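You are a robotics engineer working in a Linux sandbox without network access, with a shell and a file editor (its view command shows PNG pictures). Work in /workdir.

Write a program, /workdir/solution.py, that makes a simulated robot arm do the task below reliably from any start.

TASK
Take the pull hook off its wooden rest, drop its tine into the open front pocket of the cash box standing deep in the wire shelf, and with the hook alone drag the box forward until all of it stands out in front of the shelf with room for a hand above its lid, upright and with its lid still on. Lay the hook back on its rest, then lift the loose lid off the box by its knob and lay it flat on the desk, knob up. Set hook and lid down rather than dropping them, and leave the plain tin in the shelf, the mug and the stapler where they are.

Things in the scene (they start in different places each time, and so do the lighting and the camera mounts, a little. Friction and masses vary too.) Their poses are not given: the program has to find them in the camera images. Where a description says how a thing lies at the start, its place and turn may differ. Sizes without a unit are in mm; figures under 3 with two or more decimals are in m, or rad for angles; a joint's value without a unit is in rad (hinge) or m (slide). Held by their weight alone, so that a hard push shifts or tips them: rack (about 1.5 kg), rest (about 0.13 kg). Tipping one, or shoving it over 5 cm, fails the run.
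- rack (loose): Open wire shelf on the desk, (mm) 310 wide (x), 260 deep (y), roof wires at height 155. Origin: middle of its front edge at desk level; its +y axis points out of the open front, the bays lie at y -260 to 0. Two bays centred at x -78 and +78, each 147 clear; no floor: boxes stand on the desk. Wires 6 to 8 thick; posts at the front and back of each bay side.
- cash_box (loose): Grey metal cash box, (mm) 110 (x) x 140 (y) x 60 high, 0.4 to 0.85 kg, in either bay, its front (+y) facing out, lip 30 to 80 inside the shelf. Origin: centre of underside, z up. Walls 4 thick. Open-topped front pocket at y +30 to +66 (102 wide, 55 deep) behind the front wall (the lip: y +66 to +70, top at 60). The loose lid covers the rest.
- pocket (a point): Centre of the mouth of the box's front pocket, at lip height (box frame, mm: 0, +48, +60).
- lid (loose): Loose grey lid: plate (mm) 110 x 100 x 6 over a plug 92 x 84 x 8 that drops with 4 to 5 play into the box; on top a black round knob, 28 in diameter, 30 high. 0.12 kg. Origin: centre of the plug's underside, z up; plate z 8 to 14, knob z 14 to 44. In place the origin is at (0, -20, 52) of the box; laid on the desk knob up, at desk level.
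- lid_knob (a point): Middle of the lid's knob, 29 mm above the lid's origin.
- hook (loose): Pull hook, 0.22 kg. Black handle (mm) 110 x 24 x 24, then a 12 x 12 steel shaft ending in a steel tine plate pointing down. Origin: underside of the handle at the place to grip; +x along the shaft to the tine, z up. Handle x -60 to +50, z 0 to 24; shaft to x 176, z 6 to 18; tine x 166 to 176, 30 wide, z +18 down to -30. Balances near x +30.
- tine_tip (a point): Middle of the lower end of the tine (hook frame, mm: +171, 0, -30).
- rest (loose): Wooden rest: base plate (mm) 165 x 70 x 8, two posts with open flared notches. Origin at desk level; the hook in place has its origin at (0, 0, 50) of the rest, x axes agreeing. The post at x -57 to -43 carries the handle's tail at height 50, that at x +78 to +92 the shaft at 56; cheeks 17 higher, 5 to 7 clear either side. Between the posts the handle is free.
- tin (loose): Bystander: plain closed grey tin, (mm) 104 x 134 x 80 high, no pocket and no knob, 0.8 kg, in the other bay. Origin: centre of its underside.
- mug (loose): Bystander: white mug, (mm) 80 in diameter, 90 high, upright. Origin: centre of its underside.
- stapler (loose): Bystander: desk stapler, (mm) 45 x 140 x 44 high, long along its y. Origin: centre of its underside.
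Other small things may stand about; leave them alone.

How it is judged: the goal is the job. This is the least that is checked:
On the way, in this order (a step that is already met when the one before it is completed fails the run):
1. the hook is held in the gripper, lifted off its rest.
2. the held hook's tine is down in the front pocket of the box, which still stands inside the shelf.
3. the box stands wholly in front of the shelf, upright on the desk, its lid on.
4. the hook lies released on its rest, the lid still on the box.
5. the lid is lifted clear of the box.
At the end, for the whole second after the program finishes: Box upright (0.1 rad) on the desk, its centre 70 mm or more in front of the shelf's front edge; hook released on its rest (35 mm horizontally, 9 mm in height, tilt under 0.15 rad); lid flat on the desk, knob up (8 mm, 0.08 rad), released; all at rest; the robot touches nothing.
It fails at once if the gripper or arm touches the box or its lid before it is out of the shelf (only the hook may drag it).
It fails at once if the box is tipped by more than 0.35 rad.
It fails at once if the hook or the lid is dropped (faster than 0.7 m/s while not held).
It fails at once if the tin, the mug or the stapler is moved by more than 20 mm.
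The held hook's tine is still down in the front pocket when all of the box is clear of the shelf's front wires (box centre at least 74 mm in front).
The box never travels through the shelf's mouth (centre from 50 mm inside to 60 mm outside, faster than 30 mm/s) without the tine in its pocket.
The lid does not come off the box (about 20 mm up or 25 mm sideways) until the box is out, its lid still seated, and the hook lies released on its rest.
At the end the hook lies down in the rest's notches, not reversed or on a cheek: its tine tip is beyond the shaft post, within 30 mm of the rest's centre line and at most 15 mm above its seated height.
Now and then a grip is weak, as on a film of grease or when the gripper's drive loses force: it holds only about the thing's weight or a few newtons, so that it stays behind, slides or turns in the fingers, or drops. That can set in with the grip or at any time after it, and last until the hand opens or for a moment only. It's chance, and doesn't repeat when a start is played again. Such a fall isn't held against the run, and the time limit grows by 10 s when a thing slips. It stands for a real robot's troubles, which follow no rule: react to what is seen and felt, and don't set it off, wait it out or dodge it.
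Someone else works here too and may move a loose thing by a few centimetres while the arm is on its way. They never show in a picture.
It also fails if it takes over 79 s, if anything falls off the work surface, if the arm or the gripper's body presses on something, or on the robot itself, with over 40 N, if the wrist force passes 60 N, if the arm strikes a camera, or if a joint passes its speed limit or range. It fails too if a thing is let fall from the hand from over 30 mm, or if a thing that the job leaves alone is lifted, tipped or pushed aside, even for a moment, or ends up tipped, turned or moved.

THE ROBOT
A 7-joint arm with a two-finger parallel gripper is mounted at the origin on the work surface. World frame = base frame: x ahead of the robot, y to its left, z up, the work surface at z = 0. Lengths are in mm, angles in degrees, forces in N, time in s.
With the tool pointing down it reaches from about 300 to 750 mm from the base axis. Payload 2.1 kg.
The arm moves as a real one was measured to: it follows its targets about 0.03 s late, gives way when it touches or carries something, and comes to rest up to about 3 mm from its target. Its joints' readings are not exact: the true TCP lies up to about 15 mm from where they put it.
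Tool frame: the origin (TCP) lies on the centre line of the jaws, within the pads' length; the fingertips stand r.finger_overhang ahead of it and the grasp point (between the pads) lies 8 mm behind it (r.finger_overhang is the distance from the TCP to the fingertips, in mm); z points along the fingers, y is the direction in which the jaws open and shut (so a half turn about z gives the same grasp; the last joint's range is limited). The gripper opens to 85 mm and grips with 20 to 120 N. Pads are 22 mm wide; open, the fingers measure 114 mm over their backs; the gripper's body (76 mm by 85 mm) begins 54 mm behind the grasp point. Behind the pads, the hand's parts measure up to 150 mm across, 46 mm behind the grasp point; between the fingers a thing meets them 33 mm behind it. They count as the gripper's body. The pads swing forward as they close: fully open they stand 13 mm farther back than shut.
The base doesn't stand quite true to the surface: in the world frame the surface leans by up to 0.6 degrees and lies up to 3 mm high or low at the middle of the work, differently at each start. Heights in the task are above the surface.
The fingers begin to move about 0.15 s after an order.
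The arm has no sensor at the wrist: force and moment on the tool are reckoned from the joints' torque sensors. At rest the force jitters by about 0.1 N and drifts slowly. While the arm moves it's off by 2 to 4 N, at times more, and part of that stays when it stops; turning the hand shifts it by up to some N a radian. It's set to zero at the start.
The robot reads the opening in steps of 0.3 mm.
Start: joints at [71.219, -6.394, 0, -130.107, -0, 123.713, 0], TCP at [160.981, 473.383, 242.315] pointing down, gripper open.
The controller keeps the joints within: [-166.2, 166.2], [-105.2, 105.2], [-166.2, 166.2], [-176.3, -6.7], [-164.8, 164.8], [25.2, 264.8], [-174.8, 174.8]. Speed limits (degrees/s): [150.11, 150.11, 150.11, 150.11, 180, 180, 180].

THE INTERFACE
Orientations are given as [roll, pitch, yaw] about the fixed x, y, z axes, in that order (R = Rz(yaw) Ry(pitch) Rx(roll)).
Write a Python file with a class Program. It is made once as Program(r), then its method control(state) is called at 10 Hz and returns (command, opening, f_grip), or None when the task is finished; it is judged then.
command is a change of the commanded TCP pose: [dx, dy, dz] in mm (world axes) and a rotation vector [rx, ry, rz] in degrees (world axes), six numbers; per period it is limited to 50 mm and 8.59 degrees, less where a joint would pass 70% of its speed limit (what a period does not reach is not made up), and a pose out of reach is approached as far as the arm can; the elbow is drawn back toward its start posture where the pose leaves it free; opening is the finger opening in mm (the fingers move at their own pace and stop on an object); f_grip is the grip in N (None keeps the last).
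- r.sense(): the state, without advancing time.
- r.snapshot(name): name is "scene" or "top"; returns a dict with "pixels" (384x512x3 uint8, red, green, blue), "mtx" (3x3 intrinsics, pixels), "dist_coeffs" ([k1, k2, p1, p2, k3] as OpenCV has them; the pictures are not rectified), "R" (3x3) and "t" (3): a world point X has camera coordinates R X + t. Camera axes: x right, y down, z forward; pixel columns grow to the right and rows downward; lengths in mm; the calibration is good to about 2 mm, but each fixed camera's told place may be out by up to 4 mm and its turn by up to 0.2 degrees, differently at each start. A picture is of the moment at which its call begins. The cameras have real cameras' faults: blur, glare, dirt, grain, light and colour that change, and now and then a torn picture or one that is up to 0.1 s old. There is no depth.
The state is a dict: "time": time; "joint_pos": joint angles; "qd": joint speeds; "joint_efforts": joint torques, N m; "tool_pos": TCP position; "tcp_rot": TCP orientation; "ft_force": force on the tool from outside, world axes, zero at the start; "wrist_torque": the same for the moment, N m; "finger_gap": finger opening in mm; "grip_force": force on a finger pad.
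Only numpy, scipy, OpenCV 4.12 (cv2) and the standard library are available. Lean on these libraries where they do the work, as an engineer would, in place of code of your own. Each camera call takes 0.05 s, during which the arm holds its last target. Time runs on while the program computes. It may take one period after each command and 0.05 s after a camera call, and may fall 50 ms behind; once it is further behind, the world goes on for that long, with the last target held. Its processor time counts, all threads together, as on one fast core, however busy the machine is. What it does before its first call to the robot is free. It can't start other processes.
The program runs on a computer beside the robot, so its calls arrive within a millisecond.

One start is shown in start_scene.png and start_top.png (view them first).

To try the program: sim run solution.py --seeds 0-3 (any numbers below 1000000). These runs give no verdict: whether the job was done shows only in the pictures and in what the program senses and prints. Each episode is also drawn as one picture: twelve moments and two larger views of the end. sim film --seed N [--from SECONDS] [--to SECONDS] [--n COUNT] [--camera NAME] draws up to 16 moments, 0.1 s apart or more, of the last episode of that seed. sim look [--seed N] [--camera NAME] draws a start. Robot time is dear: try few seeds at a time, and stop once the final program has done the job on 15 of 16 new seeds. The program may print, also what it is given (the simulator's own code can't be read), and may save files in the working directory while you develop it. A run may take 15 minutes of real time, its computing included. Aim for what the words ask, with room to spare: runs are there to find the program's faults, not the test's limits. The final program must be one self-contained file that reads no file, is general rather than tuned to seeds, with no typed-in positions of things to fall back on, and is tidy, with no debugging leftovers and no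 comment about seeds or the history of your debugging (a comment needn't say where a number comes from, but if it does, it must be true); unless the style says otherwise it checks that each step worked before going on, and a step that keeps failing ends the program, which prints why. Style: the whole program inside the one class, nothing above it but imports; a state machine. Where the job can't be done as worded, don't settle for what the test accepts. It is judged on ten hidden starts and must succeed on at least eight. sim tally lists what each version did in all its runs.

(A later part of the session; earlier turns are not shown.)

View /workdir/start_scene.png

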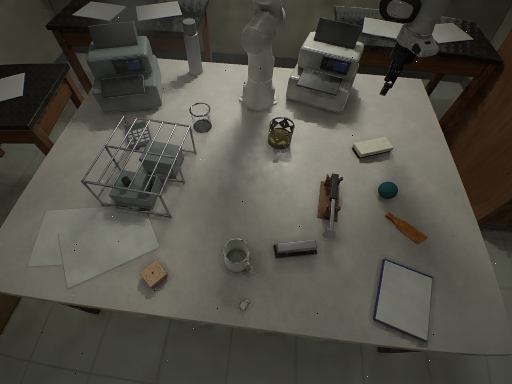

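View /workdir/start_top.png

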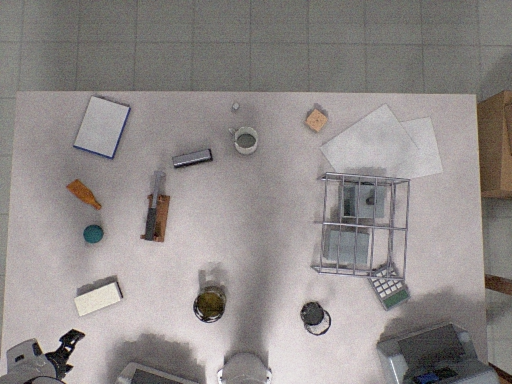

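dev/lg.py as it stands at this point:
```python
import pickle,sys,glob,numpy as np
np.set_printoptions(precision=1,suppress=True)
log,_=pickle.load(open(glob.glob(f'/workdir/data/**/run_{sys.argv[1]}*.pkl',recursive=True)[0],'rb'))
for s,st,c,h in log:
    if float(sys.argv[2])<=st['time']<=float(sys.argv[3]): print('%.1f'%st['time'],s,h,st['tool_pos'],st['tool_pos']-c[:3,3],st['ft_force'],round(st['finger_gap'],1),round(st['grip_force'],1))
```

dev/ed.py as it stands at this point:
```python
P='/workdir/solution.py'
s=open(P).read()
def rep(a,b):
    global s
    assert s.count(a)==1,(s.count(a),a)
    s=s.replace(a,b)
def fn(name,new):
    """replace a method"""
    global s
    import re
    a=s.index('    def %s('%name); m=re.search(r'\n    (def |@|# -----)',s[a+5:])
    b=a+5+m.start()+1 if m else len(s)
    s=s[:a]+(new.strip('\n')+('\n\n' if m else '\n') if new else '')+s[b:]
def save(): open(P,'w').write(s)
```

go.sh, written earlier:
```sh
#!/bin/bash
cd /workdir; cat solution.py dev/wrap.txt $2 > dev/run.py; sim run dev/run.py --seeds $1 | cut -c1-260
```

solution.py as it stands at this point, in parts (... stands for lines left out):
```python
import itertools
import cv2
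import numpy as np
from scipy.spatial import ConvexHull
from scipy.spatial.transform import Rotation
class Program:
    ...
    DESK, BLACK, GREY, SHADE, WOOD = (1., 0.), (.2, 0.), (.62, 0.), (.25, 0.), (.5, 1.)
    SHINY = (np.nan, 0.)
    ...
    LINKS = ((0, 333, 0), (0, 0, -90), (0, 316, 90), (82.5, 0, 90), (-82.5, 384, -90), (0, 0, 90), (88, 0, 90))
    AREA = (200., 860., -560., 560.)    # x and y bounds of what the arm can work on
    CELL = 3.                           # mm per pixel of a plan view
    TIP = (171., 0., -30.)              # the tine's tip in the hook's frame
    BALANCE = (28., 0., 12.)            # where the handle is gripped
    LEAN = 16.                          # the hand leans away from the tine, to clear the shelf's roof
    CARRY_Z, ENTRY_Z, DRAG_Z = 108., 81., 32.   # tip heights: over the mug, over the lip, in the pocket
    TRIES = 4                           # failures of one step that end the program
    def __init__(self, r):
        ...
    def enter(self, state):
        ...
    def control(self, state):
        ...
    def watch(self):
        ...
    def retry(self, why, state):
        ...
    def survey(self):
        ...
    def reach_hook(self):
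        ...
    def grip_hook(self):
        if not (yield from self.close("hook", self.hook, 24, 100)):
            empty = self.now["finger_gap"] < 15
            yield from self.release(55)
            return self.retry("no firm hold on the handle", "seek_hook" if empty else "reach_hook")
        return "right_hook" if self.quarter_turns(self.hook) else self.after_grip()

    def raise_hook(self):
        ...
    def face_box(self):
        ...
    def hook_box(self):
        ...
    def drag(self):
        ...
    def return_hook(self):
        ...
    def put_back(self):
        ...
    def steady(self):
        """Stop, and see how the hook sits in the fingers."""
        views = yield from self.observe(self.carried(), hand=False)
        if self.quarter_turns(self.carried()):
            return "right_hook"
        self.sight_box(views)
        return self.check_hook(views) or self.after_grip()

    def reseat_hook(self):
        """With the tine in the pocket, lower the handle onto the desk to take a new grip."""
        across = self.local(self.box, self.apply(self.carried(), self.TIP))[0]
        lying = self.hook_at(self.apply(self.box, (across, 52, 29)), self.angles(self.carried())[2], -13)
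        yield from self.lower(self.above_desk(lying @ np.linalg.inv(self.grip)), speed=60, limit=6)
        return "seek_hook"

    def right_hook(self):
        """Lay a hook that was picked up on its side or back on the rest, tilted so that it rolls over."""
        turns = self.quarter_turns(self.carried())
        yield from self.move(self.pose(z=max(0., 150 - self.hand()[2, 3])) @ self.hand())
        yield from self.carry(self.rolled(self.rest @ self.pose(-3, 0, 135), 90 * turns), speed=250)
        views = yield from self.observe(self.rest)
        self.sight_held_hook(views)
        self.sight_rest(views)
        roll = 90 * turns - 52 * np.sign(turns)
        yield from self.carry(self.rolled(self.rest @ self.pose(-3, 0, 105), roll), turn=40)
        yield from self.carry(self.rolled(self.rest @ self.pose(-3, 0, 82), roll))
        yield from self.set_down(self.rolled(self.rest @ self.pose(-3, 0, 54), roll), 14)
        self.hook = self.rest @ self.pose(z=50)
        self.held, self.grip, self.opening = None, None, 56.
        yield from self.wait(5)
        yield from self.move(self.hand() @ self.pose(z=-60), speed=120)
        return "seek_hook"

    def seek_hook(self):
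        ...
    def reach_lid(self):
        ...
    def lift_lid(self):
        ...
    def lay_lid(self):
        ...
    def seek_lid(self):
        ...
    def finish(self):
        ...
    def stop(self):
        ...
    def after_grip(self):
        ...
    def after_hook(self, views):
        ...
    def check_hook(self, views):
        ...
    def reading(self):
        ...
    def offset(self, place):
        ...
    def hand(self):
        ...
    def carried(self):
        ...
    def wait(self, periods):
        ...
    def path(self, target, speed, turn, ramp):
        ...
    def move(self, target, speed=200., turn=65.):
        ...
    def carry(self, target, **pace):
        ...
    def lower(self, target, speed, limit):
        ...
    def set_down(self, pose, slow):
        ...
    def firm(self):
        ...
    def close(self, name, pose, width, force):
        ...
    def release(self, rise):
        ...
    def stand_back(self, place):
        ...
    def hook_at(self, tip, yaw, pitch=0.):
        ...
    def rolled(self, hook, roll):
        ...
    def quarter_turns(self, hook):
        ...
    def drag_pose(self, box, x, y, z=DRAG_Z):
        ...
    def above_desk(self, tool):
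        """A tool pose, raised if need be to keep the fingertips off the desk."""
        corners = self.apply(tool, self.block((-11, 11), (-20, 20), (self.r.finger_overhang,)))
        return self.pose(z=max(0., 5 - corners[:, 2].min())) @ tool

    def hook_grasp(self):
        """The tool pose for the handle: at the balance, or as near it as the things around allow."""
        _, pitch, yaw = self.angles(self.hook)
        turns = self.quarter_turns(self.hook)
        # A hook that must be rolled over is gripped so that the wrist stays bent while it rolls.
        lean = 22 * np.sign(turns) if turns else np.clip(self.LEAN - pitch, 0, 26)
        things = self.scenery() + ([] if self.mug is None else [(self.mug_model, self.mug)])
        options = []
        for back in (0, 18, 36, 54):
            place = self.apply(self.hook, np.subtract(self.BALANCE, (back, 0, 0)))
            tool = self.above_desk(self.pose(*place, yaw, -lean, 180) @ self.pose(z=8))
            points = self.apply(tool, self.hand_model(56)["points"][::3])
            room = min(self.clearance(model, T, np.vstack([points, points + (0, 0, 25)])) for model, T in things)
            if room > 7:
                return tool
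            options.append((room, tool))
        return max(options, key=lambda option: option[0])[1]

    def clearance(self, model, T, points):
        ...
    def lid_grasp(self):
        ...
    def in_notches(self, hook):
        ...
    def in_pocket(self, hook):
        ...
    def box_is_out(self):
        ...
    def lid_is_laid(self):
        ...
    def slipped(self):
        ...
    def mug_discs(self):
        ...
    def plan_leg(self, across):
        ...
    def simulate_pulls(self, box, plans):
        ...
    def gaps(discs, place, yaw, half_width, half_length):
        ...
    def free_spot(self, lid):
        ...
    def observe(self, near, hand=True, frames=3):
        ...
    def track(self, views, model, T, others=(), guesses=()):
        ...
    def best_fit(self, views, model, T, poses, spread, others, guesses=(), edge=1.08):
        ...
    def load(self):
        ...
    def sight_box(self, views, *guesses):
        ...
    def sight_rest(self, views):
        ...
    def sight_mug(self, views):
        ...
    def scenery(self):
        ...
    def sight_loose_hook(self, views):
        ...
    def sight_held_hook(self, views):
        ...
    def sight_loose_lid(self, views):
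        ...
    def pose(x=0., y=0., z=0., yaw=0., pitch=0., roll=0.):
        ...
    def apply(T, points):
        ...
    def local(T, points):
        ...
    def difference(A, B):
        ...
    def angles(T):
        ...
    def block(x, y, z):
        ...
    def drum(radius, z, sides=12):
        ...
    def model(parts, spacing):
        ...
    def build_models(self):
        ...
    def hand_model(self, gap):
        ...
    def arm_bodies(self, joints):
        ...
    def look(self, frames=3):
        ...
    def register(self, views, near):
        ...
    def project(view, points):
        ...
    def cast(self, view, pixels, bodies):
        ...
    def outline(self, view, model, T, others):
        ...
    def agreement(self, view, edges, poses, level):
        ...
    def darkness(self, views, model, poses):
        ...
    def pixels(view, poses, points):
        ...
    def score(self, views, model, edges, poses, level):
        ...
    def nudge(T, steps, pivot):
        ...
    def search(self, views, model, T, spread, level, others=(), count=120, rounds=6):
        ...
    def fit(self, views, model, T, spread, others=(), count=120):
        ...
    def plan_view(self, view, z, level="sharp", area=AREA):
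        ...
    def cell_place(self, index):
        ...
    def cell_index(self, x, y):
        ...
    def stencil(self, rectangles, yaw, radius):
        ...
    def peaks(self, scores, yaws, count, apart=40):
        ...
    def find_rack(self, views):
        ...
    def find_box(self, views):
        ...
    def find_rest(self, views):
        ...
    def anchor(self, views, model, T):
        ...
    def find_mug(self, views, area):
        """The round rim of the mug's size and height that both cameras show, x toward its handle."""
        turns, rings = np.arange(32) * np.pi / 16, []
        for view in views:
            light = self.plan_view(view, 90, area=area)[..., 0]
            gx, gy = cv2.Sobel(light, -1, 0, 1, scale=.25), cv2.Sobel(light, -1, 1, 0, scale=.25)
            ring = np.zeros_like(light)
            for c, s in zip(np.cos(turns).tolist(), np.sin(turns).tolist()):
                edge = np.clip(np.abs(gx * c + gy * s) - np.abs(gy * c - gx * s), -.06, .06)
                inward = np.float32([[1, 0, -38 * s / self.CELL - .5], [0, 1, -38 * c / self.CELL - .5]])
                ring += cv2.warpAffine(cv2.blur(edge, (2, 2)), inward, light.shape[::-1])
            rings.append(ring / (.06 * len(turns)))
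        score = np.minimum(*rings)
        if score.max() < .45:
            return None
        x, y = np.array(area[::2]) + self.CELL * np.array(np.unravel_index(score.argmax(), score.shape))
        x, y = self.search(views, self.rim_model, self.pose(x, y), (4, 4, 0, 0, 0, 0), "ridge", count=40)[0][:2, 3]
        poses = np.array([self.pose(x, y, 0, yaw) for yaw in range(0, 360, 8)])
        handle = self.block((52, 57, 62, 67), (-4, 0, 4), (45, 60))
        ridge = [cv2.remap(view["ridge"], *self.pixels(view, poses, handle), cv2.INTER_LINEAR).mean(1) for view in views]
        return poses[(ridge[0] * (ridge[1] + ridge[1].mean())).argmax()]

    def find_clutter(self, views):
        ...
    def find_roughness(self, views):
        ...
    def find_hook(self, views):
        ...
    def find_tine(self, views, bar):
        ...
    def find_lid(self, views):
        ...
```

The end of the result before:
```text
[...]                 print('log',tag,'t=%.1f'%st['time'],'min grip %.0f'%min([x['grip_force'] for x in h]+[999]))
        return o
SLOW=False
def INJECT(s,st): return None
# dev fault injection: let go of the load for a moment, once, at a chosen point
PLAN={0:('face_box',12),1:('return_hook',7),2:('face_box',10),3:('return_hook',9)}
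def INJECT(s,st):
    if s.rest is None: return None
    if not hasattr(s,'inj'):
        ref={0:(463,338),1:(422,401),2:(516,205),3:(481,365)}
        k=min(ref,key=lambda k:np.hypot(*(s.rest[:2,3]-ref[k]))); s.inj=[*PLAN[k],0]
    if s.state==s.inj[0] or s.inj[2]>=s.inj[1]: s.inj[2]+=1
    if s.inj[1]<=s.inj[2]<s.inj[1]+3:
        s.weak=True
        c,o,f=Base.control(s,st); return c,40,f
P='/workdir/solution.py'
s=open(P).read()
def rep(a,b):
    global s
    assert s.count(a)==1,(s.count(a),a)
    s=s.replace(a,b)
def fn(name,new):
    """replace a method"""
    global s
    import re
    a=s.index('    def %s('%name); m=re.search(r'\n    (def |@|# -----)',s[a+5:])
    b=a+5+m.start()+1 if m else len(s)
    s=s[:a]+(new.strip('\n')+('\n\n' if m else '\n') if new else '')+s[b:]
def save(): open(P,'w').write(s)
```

```bash
cd /workdir && python3 dev/lg.py $(ls data | grep '^run_6472.*txt' | sed 's/run_//;s/.txt//') 0 90 2>&1 | head -5; ls data/run_6472*; grep -n -A90 'seek_hook' data/run_6472*.txt | cut -c1-200 | head -150
```

```text
0.0 survey None [160.8 472.6 241.7] [0. 0. 0.] [0. 0. 0.] 85.4 0.0
0.1 survey None [160.8 472.6 241.7] [ 0. -0.  0.] [ 0.1 -0.  -0. ] 85.4 0.0
1.0 reach_hook None [163.6 472.3 241.2] [-3.9  1.2  2.6] [-0.9  0.4  2.2] 85.1 0.0
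1.1 reach_hook None [175.3 469.5 237.1] [-5.4  1.5  4.5] [-1.4  1.8  2.4] 79.5 0.0
1.2 reach_hook None [194.8 464.4 228.1] [-5.7  1.1  4.5] [-1.8  2.  -0.1] 70.0 0.0
data/run_6472_423.pkl
data/run_6472_423.txt
62:23.0 ==> seek_hook
63-  look 10 t=26.0
64-    box_model      0.69 [616.1   7.2  -0.   -0.   -0.    4.7] d [ 0.6  0.5 -0.  -0.  -0.  -0.2] 
65-    rest_model     0.42 [421.5 402.9   0.    0.   -0.    6.5] d [ 0.7  1.4 -0.   0.  -0.  -0.2] 
66-    bar_model      0.10 [421.  410.7  50.   -0.   -0.    4.5] d [-0.5  7.8 -0.  -0.  -0.  -1.9] 
67-    bar_model      0.35 [454.8 264.2   8.3  -0.4 -12.6  -5.5] d [ 0.7  2.  -1.   0.1 -0.6 -0.5] 
68-    bar_model      0.35 [455.3 264.4   7.3  -0.4 -12.6  -5.4] d [ 1.2  2.2 -2.   0.  -0.6 -0.5] 
69-    bar_model      0.33 [460.2 259.6  23.9  -0.3 -15.8  -6.1] d [-2.1  3.7 -7.4 -0.1 -3.8 -1.1] 
70-    bar_model      0.33 [460.5 259.5  23.5  -0.3 -15.3  -6. ] d [-1.8  3.5 -7.8 -0.1 -3.4 -1. ] 
71-    bar_model      0.27 [566.1 237.8  28.4  -0.4  18.4 178.6] d [-0.8 -0.2 -0.6  0.4 -0.4 -1.3] 
72-    bar_model      0.34 [451.4 266.8   0.5  -0.   -0.6  -3. ] d [-1.5  2.1 -0.  -0.   0.   2.4] 
73-    bar_model      0.35 [455.1 264.7   7.8  -0.1  -7.4  -4.5] d [ 0.8  0.1  0.1 -0.1  0.   0.9] 
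74-26.0 ==> reach_hook
75-  look 11 t=29.0
76-    hand           0.54 [482.3 262.6  72.1 179.9 -23.4  -4.4] d [-2.4  0.2 -2.  -0.  -0.  -0. ] off [-5.   1.8 -7.4]
77-    hook_model     0.33 [455.3 263.9   7.9  -0.1  -7.4  -3.8] d [ 0.2 -0.8  0.  -0.1  0.   0.7] 
78-  lower False short by -1.3 Fz [-2.  -0.3  1.4 -1.   0.4  0.6  0.  -1.  -0.5  0.2  0.9 -0.5] 
79-  look 12 t=30.4
80-30.4 ==> grip_hook
81-30.9 ==> raise_hook
82-32.1 ==> return_hook
83-  look 13 t=33.7
84-    hand           0.48 [448.4 407.2 143.9 180.  -16.1   6.3] d [-1.2  1.  -1.   0.   0.  -0. ] off [-2.9  2.  -6.4]
85-    hook_model     0.27 [412.1 401.9 135.2  -0.1   1.1   5. ] d [-6.  -0.7 -1.  -0.1  1.1 -1.3] 
86-    hook_model     0.28 [409.2 402.  134.5  -0.2  11.6   5.9] d [ 2.3  0.7 -1.7 -0.  -0.4 -0.4] 
87-    rest_model     0.41 [421.2 403.5   0.    0.    0.    6.1] d [-0.3  0.6  0.  -0.   0.  -0.4] 
88-  look 14 t=35.2
89-    hand           0.47 [454.2 408.3  91.4 179.9 -17.2   7.4] d [-0.7  0.4 -1.4 -0.  -0.  -0. ] off [-2.8  1.8 -7.1]
90-    hook_model     0.30 [418.1 402.1  82.6  -0.2   0.1   6.1] d [-5.6 -1.4 -0.8 -0.1  1.2 -1.3] 
91-    hook_model     0.29 [415.6 403.2  79.2  -0.1   6.7   8.1] d [ 1.8  1.  -1.4  0.1 -0.3  0.7] 
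92-    rest_model     0.40 [420.8 403.9  -0.    0.    0.    6.5] d [-0.5  0.3 -0.   0.   0.   0.4] 
93-  lower True short by 4.9 Fz [-2.  -2.4 -2.5 -2.9 -1.1 -1.8 -2.  -0.  -2.4  5.2  5.1  3.8] thing z 68.8
94-!!! the hook came down beside the notches
95-36.9 ==> return_hook
96-  look 15 t=37.7
97-    hand           0.47 [ 453.7  409.8  146.3 -180.   -17.4    7.7] d [-0.6  0.3 -0.4 -0.   0.   0. ] off [-2.9  1.8 -6.6]
98-    hook_model     0.28 [417.5 403.5 136.5  -0.1  -0.5   6.2] d [-5.7 -1.3 -1.  -0.1  0.8 -1.6] 
99-    rest_model     0.40 [421.6 402.9   0.    0.    0.    6.4] d [ 0.9 -1.   0.   0.  -0.  -0.1] 
100-  look 16 t=39.2
101-    hand           0.46 [ 454.4  408.5   91.3 -180.   -16.7    8. ] d [-0.5  0.2 -1.2  0.  -0.   0. ] off [-3.   1.7 -7.4]
102-    hook_model     0.30 [418.5 402.   82.2  -0.1   0.3   6.6] d [-5.3 -1.5 -1.3 -0.1  0.9 -1.4] 
103-    hook_model     0.30 [415.7 402.8  80.   -0.    7.3   8.6] d [ 1.8  0.7 -0.6  0.1 -0.1  0.6] 
104-    rest_model     0.40 [420.6 403.9   0.    0.   -0.    6.5] d [-1.1  1.  -0.   0.  -0.   0.1] 
105-  lower True short by 4.7 Fz [-1.5 -0.3 -0.5 -1.  -1.5 -0.9 -0.9 -2.4 -2.6  4.4  3.5  3.3] thing z 68.6
106-!!! the hook came down beside the notches
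107-40.9 ==> return_hook
108-  look 17 t=41.7
109-    hand           0.48 [453.1 409.9 145.8 180.  -17.1   7.8] d [-0.7  0.4 -1.1 -0.   0.  -0. ] off [-3.3  2.  -7.6]
110-    hook_model     0.28 [417.2 404.1 136.   -0.1  -0.2   6.1] d [-5.6 -0.7 -1.9 -0.1  0.7 -1.8] 
111-    rest_model     0.40 [421.6 402.8  -0.    0.   -0.    6.4] d [ 1.1 -1.  -0.   0.   0.  -0.1] 
112-  look 18 t=43.2
113-    hand           0.46 [ 454.5  407.9   92.9 -180.   -16.7    8.2] d [-0.2  0.1 -0.4  0.  -0.   0. ] off [-2.9  1.7 -7.1]
114-    hook_model     0.29 [419.2 401.6  82.7  -0.1   0.    6.7] d [-4.5 -1.3 -1.9 -0.1  0.6 -1.5] 
115-    hook_model     0.29 [415.2 400.4  81.7   0.1  10.7   9.1] d [ 2.6 -0.9 -2.8  0.3 -0.8  0.9] 
116-    rest_model     0.40 [420.8 403.8  -0.    0.   -0.    6.5] d [-0.8  1.   0.   0.   0.   0.1] 
117-  lower True short by 4.1 Fz [-3.  -3.  -2.8 -2.9 -4.  -3.3 -0.6 -1.6  2.5  7.   5.8  4.3] thing z 68.0
118-!!! the hook came down beside the notches
119-45.1 ==> stop
120-45.2 ==> None
```

```bash
cd /workdir && cat dev/vw.py; python3 - <<'E'
import pickle,cv2,numpy as np
log,looks=pickle.load(open('data/run_6472_423.pkl','rb'))
rows=[]
for k,P in ((10,(510,260,20)),(13,(470,405,140)),(14,(470,405,80)),(1,(470,405,60))):
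    row=[]
    for n in ('top','scene'):
        s=looks[k]['shots'][n]; im=cv2.imdecode(s['pixels'][0],1)[...,::-1]
        h=np.array(s['mtx'])@(np.array(s['R'])@P+s['t']); u,v=(h[:2]/h[2]).astype(int)
        im=cv2.copyMakeBorder(im,70,70,70,70,0)
        row.append(cv2.resize(im[v+10:v+130,u+10:u+130],None,fx=4,fy=4,interpolation=cv2.INTER_CUBIC))
    rows.append(np.vstack(row))
cv2.imwrite('pics/z.png',np.hstack(rows))
s=looks[0]['shots']
for n in s: print(n,-np.array(s[n]['R']).T@s[n]['t'])
E
```

View /workdir/pics/z.png

```text
import sys,glob; sys.path.insert(0,'/workdir'); sys.path.insert(0,'/workdir/dev')
import pickle,cv2,numpy as np
from t1 import draw
from solution import Program
np.set_printoptions(precision=1,suppress=True,linewidth=200)
class Fake:
    finger_overhang=11.
    def __init__(s,L): s.L=L; s.k=0
    def sense(s): return s.L['now']
    def snapshot(s,n):
        x=dict(s.L['shots'][n]); s.k+=1; x['pixels']=x['pixels'][s.k%len(x['pixels'])]
        if x['pixels'].ndim<3: x['pixels']=cv2.imdecode(x['pixels'],1)
        return x
def load(tag): return pickle.load(open(glob.glob(f'/workdir/data/**/run_{tag}*.pkl',recursive=True)[0],'rb'))[1]
def restore(L):
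    p=Program(Fake(L)); vars(p).update({k:v for k,v in L['keep'].items() if v is not None and k!='offset'}); return p
if __name__=='__main__':
    looks=load(sys.argv[1]); cols=[]
    for k in eval(sys.argv[2]):
        L=looks[k]; p=restore(L); v=p.look()
        if L['fits']: v[1]['eye']=L['fits'][-1][3]
        best={}
        for n,F,sc,_ in L['fits']:
            if n not in('hand','rack_model') and (n not in best or sc>1.08*best[n][1]): best[n]=(F,sc)
        B=[(getattr(p,n),F) for n,(F,_) in best.items()]
        c=eval(sys.argv[3]) if len(sys.argv)>3 else p.apply(B[-1][1],B[-1][0]['centre']) if B else L['now']['tool_pos']
        cols.append(np.vstack([draw(p,w,B,c,h=60,k=4) for w in v]))
    cv2.imwrite('/workdir/pics/z.png',np.hstack(cols))
top [ 531.69137866   -3.20254249 1236.59781903]
scene [1056.42165026    5.05036586  821.85037967]
```

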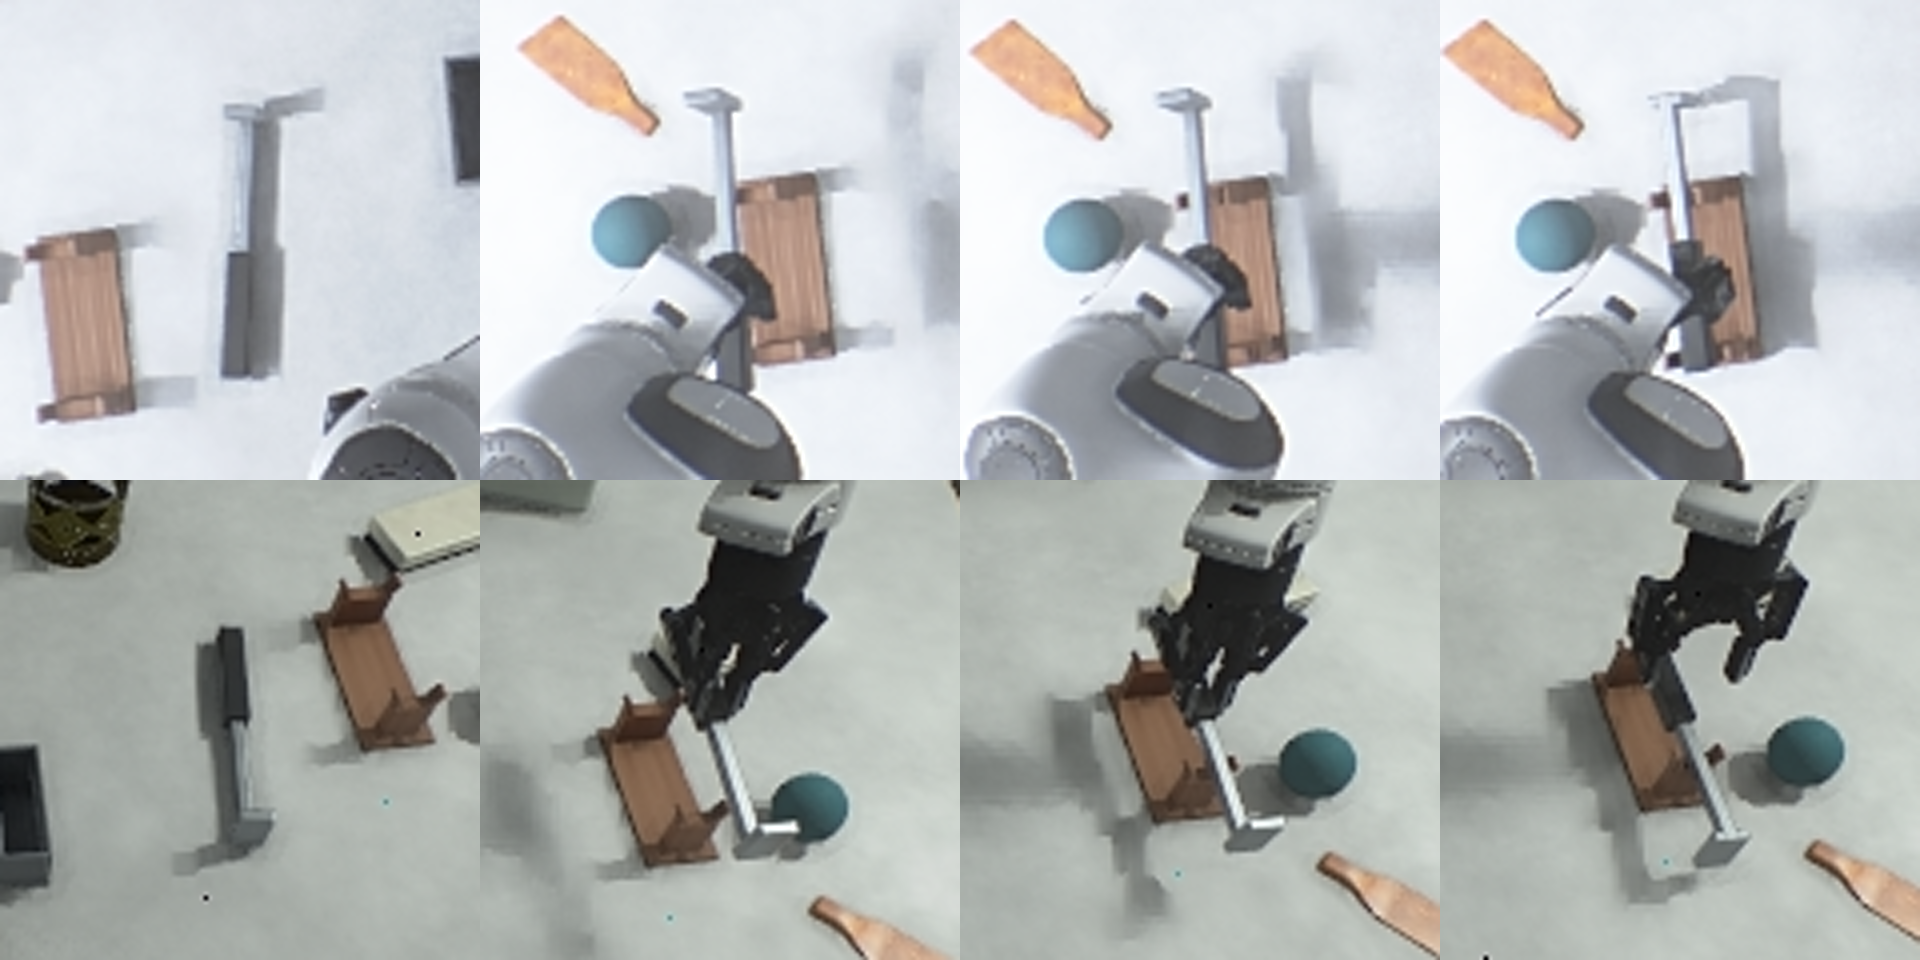

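```bash
cd /workdir/dev && cat > e.py <<'E'
from ed import *
rep('''        return "right_hook" if self.quarter_turns(self.hook) else self.after_grip()
''','''        return self.after_grip() if self.in_notches(self.hook) or self.in_pocket(self.hook) else "inspect_hook"
''')
rep('''    def right_hook(self):''','''    def inspect_hook(self):
        """Hold a hook that had fallen broadside to the scene camera, to see which way its tine points."""
        yield from self.move(self.pose(z=max(0., 150 - self.hand()[2, 3])) @ self.hand())
        hand = self.hand()
        sight = self.first_views[1]["eye"] - hand[:3, 3]
        turn = (np.degrees(np.arctan2(sight[1], sight[0])) - self.angles(hand)[2]) % 180 - 90
        place = self.pose(*hand[:3, 3])
        yield from self.move(place @ self.pose(yaw=turn - np.clip(turn, -25, 25)) @ np.linalg.inv(place) @ hand)
        views = yield from self.observe(self.carried())
        hook, _ = max((self.fit(views, self.hook_model, self.rolled(self.carried(), roll), (6, 5, 5, 0, 4, 4),
                                self.robot + self.scenery()) for roll in (0, 90, 180, 270)), key=lambda f: f[1])
        self.grip = self.seat = np.linalg.inv(self.hand()) @ hook
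        return "right_hook" if self.quarter_turns(hook) else "raise_hook"

    def right_hook(self):''')
rep('''        turns = self.quarter_turns(self.carried())
        yield from self.move(self.pose(z=max(0., 150 - self.hand()[2, 3])) @ self.hand())
''','''        turns = self.quarter_turns(self.carried())
''')
rep('''        if self.quarter_turns(self.carried()):
            return "right_hook"
        self.sight_box(views)''','''        if self.quarter_turns(self.carried()):
            return "inspect_hook"
        self.sight_box(views)''')
rep('''            tool = self.above_desk(self.pose(*place, yaw, -lean, 180) @ self.pose(z=8))
''','''            depth = 20 if place[2] < 27 else 8      # on the desk, reach as low as the fingertips can
            tool = self.above_desk(self.pose(*place, yaw, -lean, 180) @ self.pose(z=depth))
''')
rep("max(0., 5 - corners[:, 2].min())","max(0., 3 - corners[:, 2].min())")
rep('''        ridge = [cv2.remap(view["ridge"], *self.pixels(view, poses, handle), cv2.INTER_LINEAR).mean(1) for view in views]
        return poses[(ridge[0] * (ridge[1] + ridge[1].mean())).argmax()]''','''        top, scene = (cv2.remap(view["ridge"], *self.pixels(view, poses, handle), cv2.INTER_LINEAR).mean(1)
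                      for view in views)
        return poses[(top * (scene + scene.mean())).argmax()]''')
save()
E
python3 e.py && cd .. && dev/go.sh 1 dev/inj1.txt
```

```text
seed 1: ran (59.22 s, 3.62 s of it while the program computed)
  peaks (forces smoothed over 0.04 s; joint_speed as a share of its limit): {'wrist_N': 5.94, 'joint_speed': 0.75}
  printed:
    22.9 return_hook: the hook has left the fingers
    Done: the box is out, the hook is on its rest and the lid lies on the desk
    log 23783_423 t=57.7 min grip 0
seed 1 drawn, picture: /workdir/pics/film_87_1.png
1 run
```

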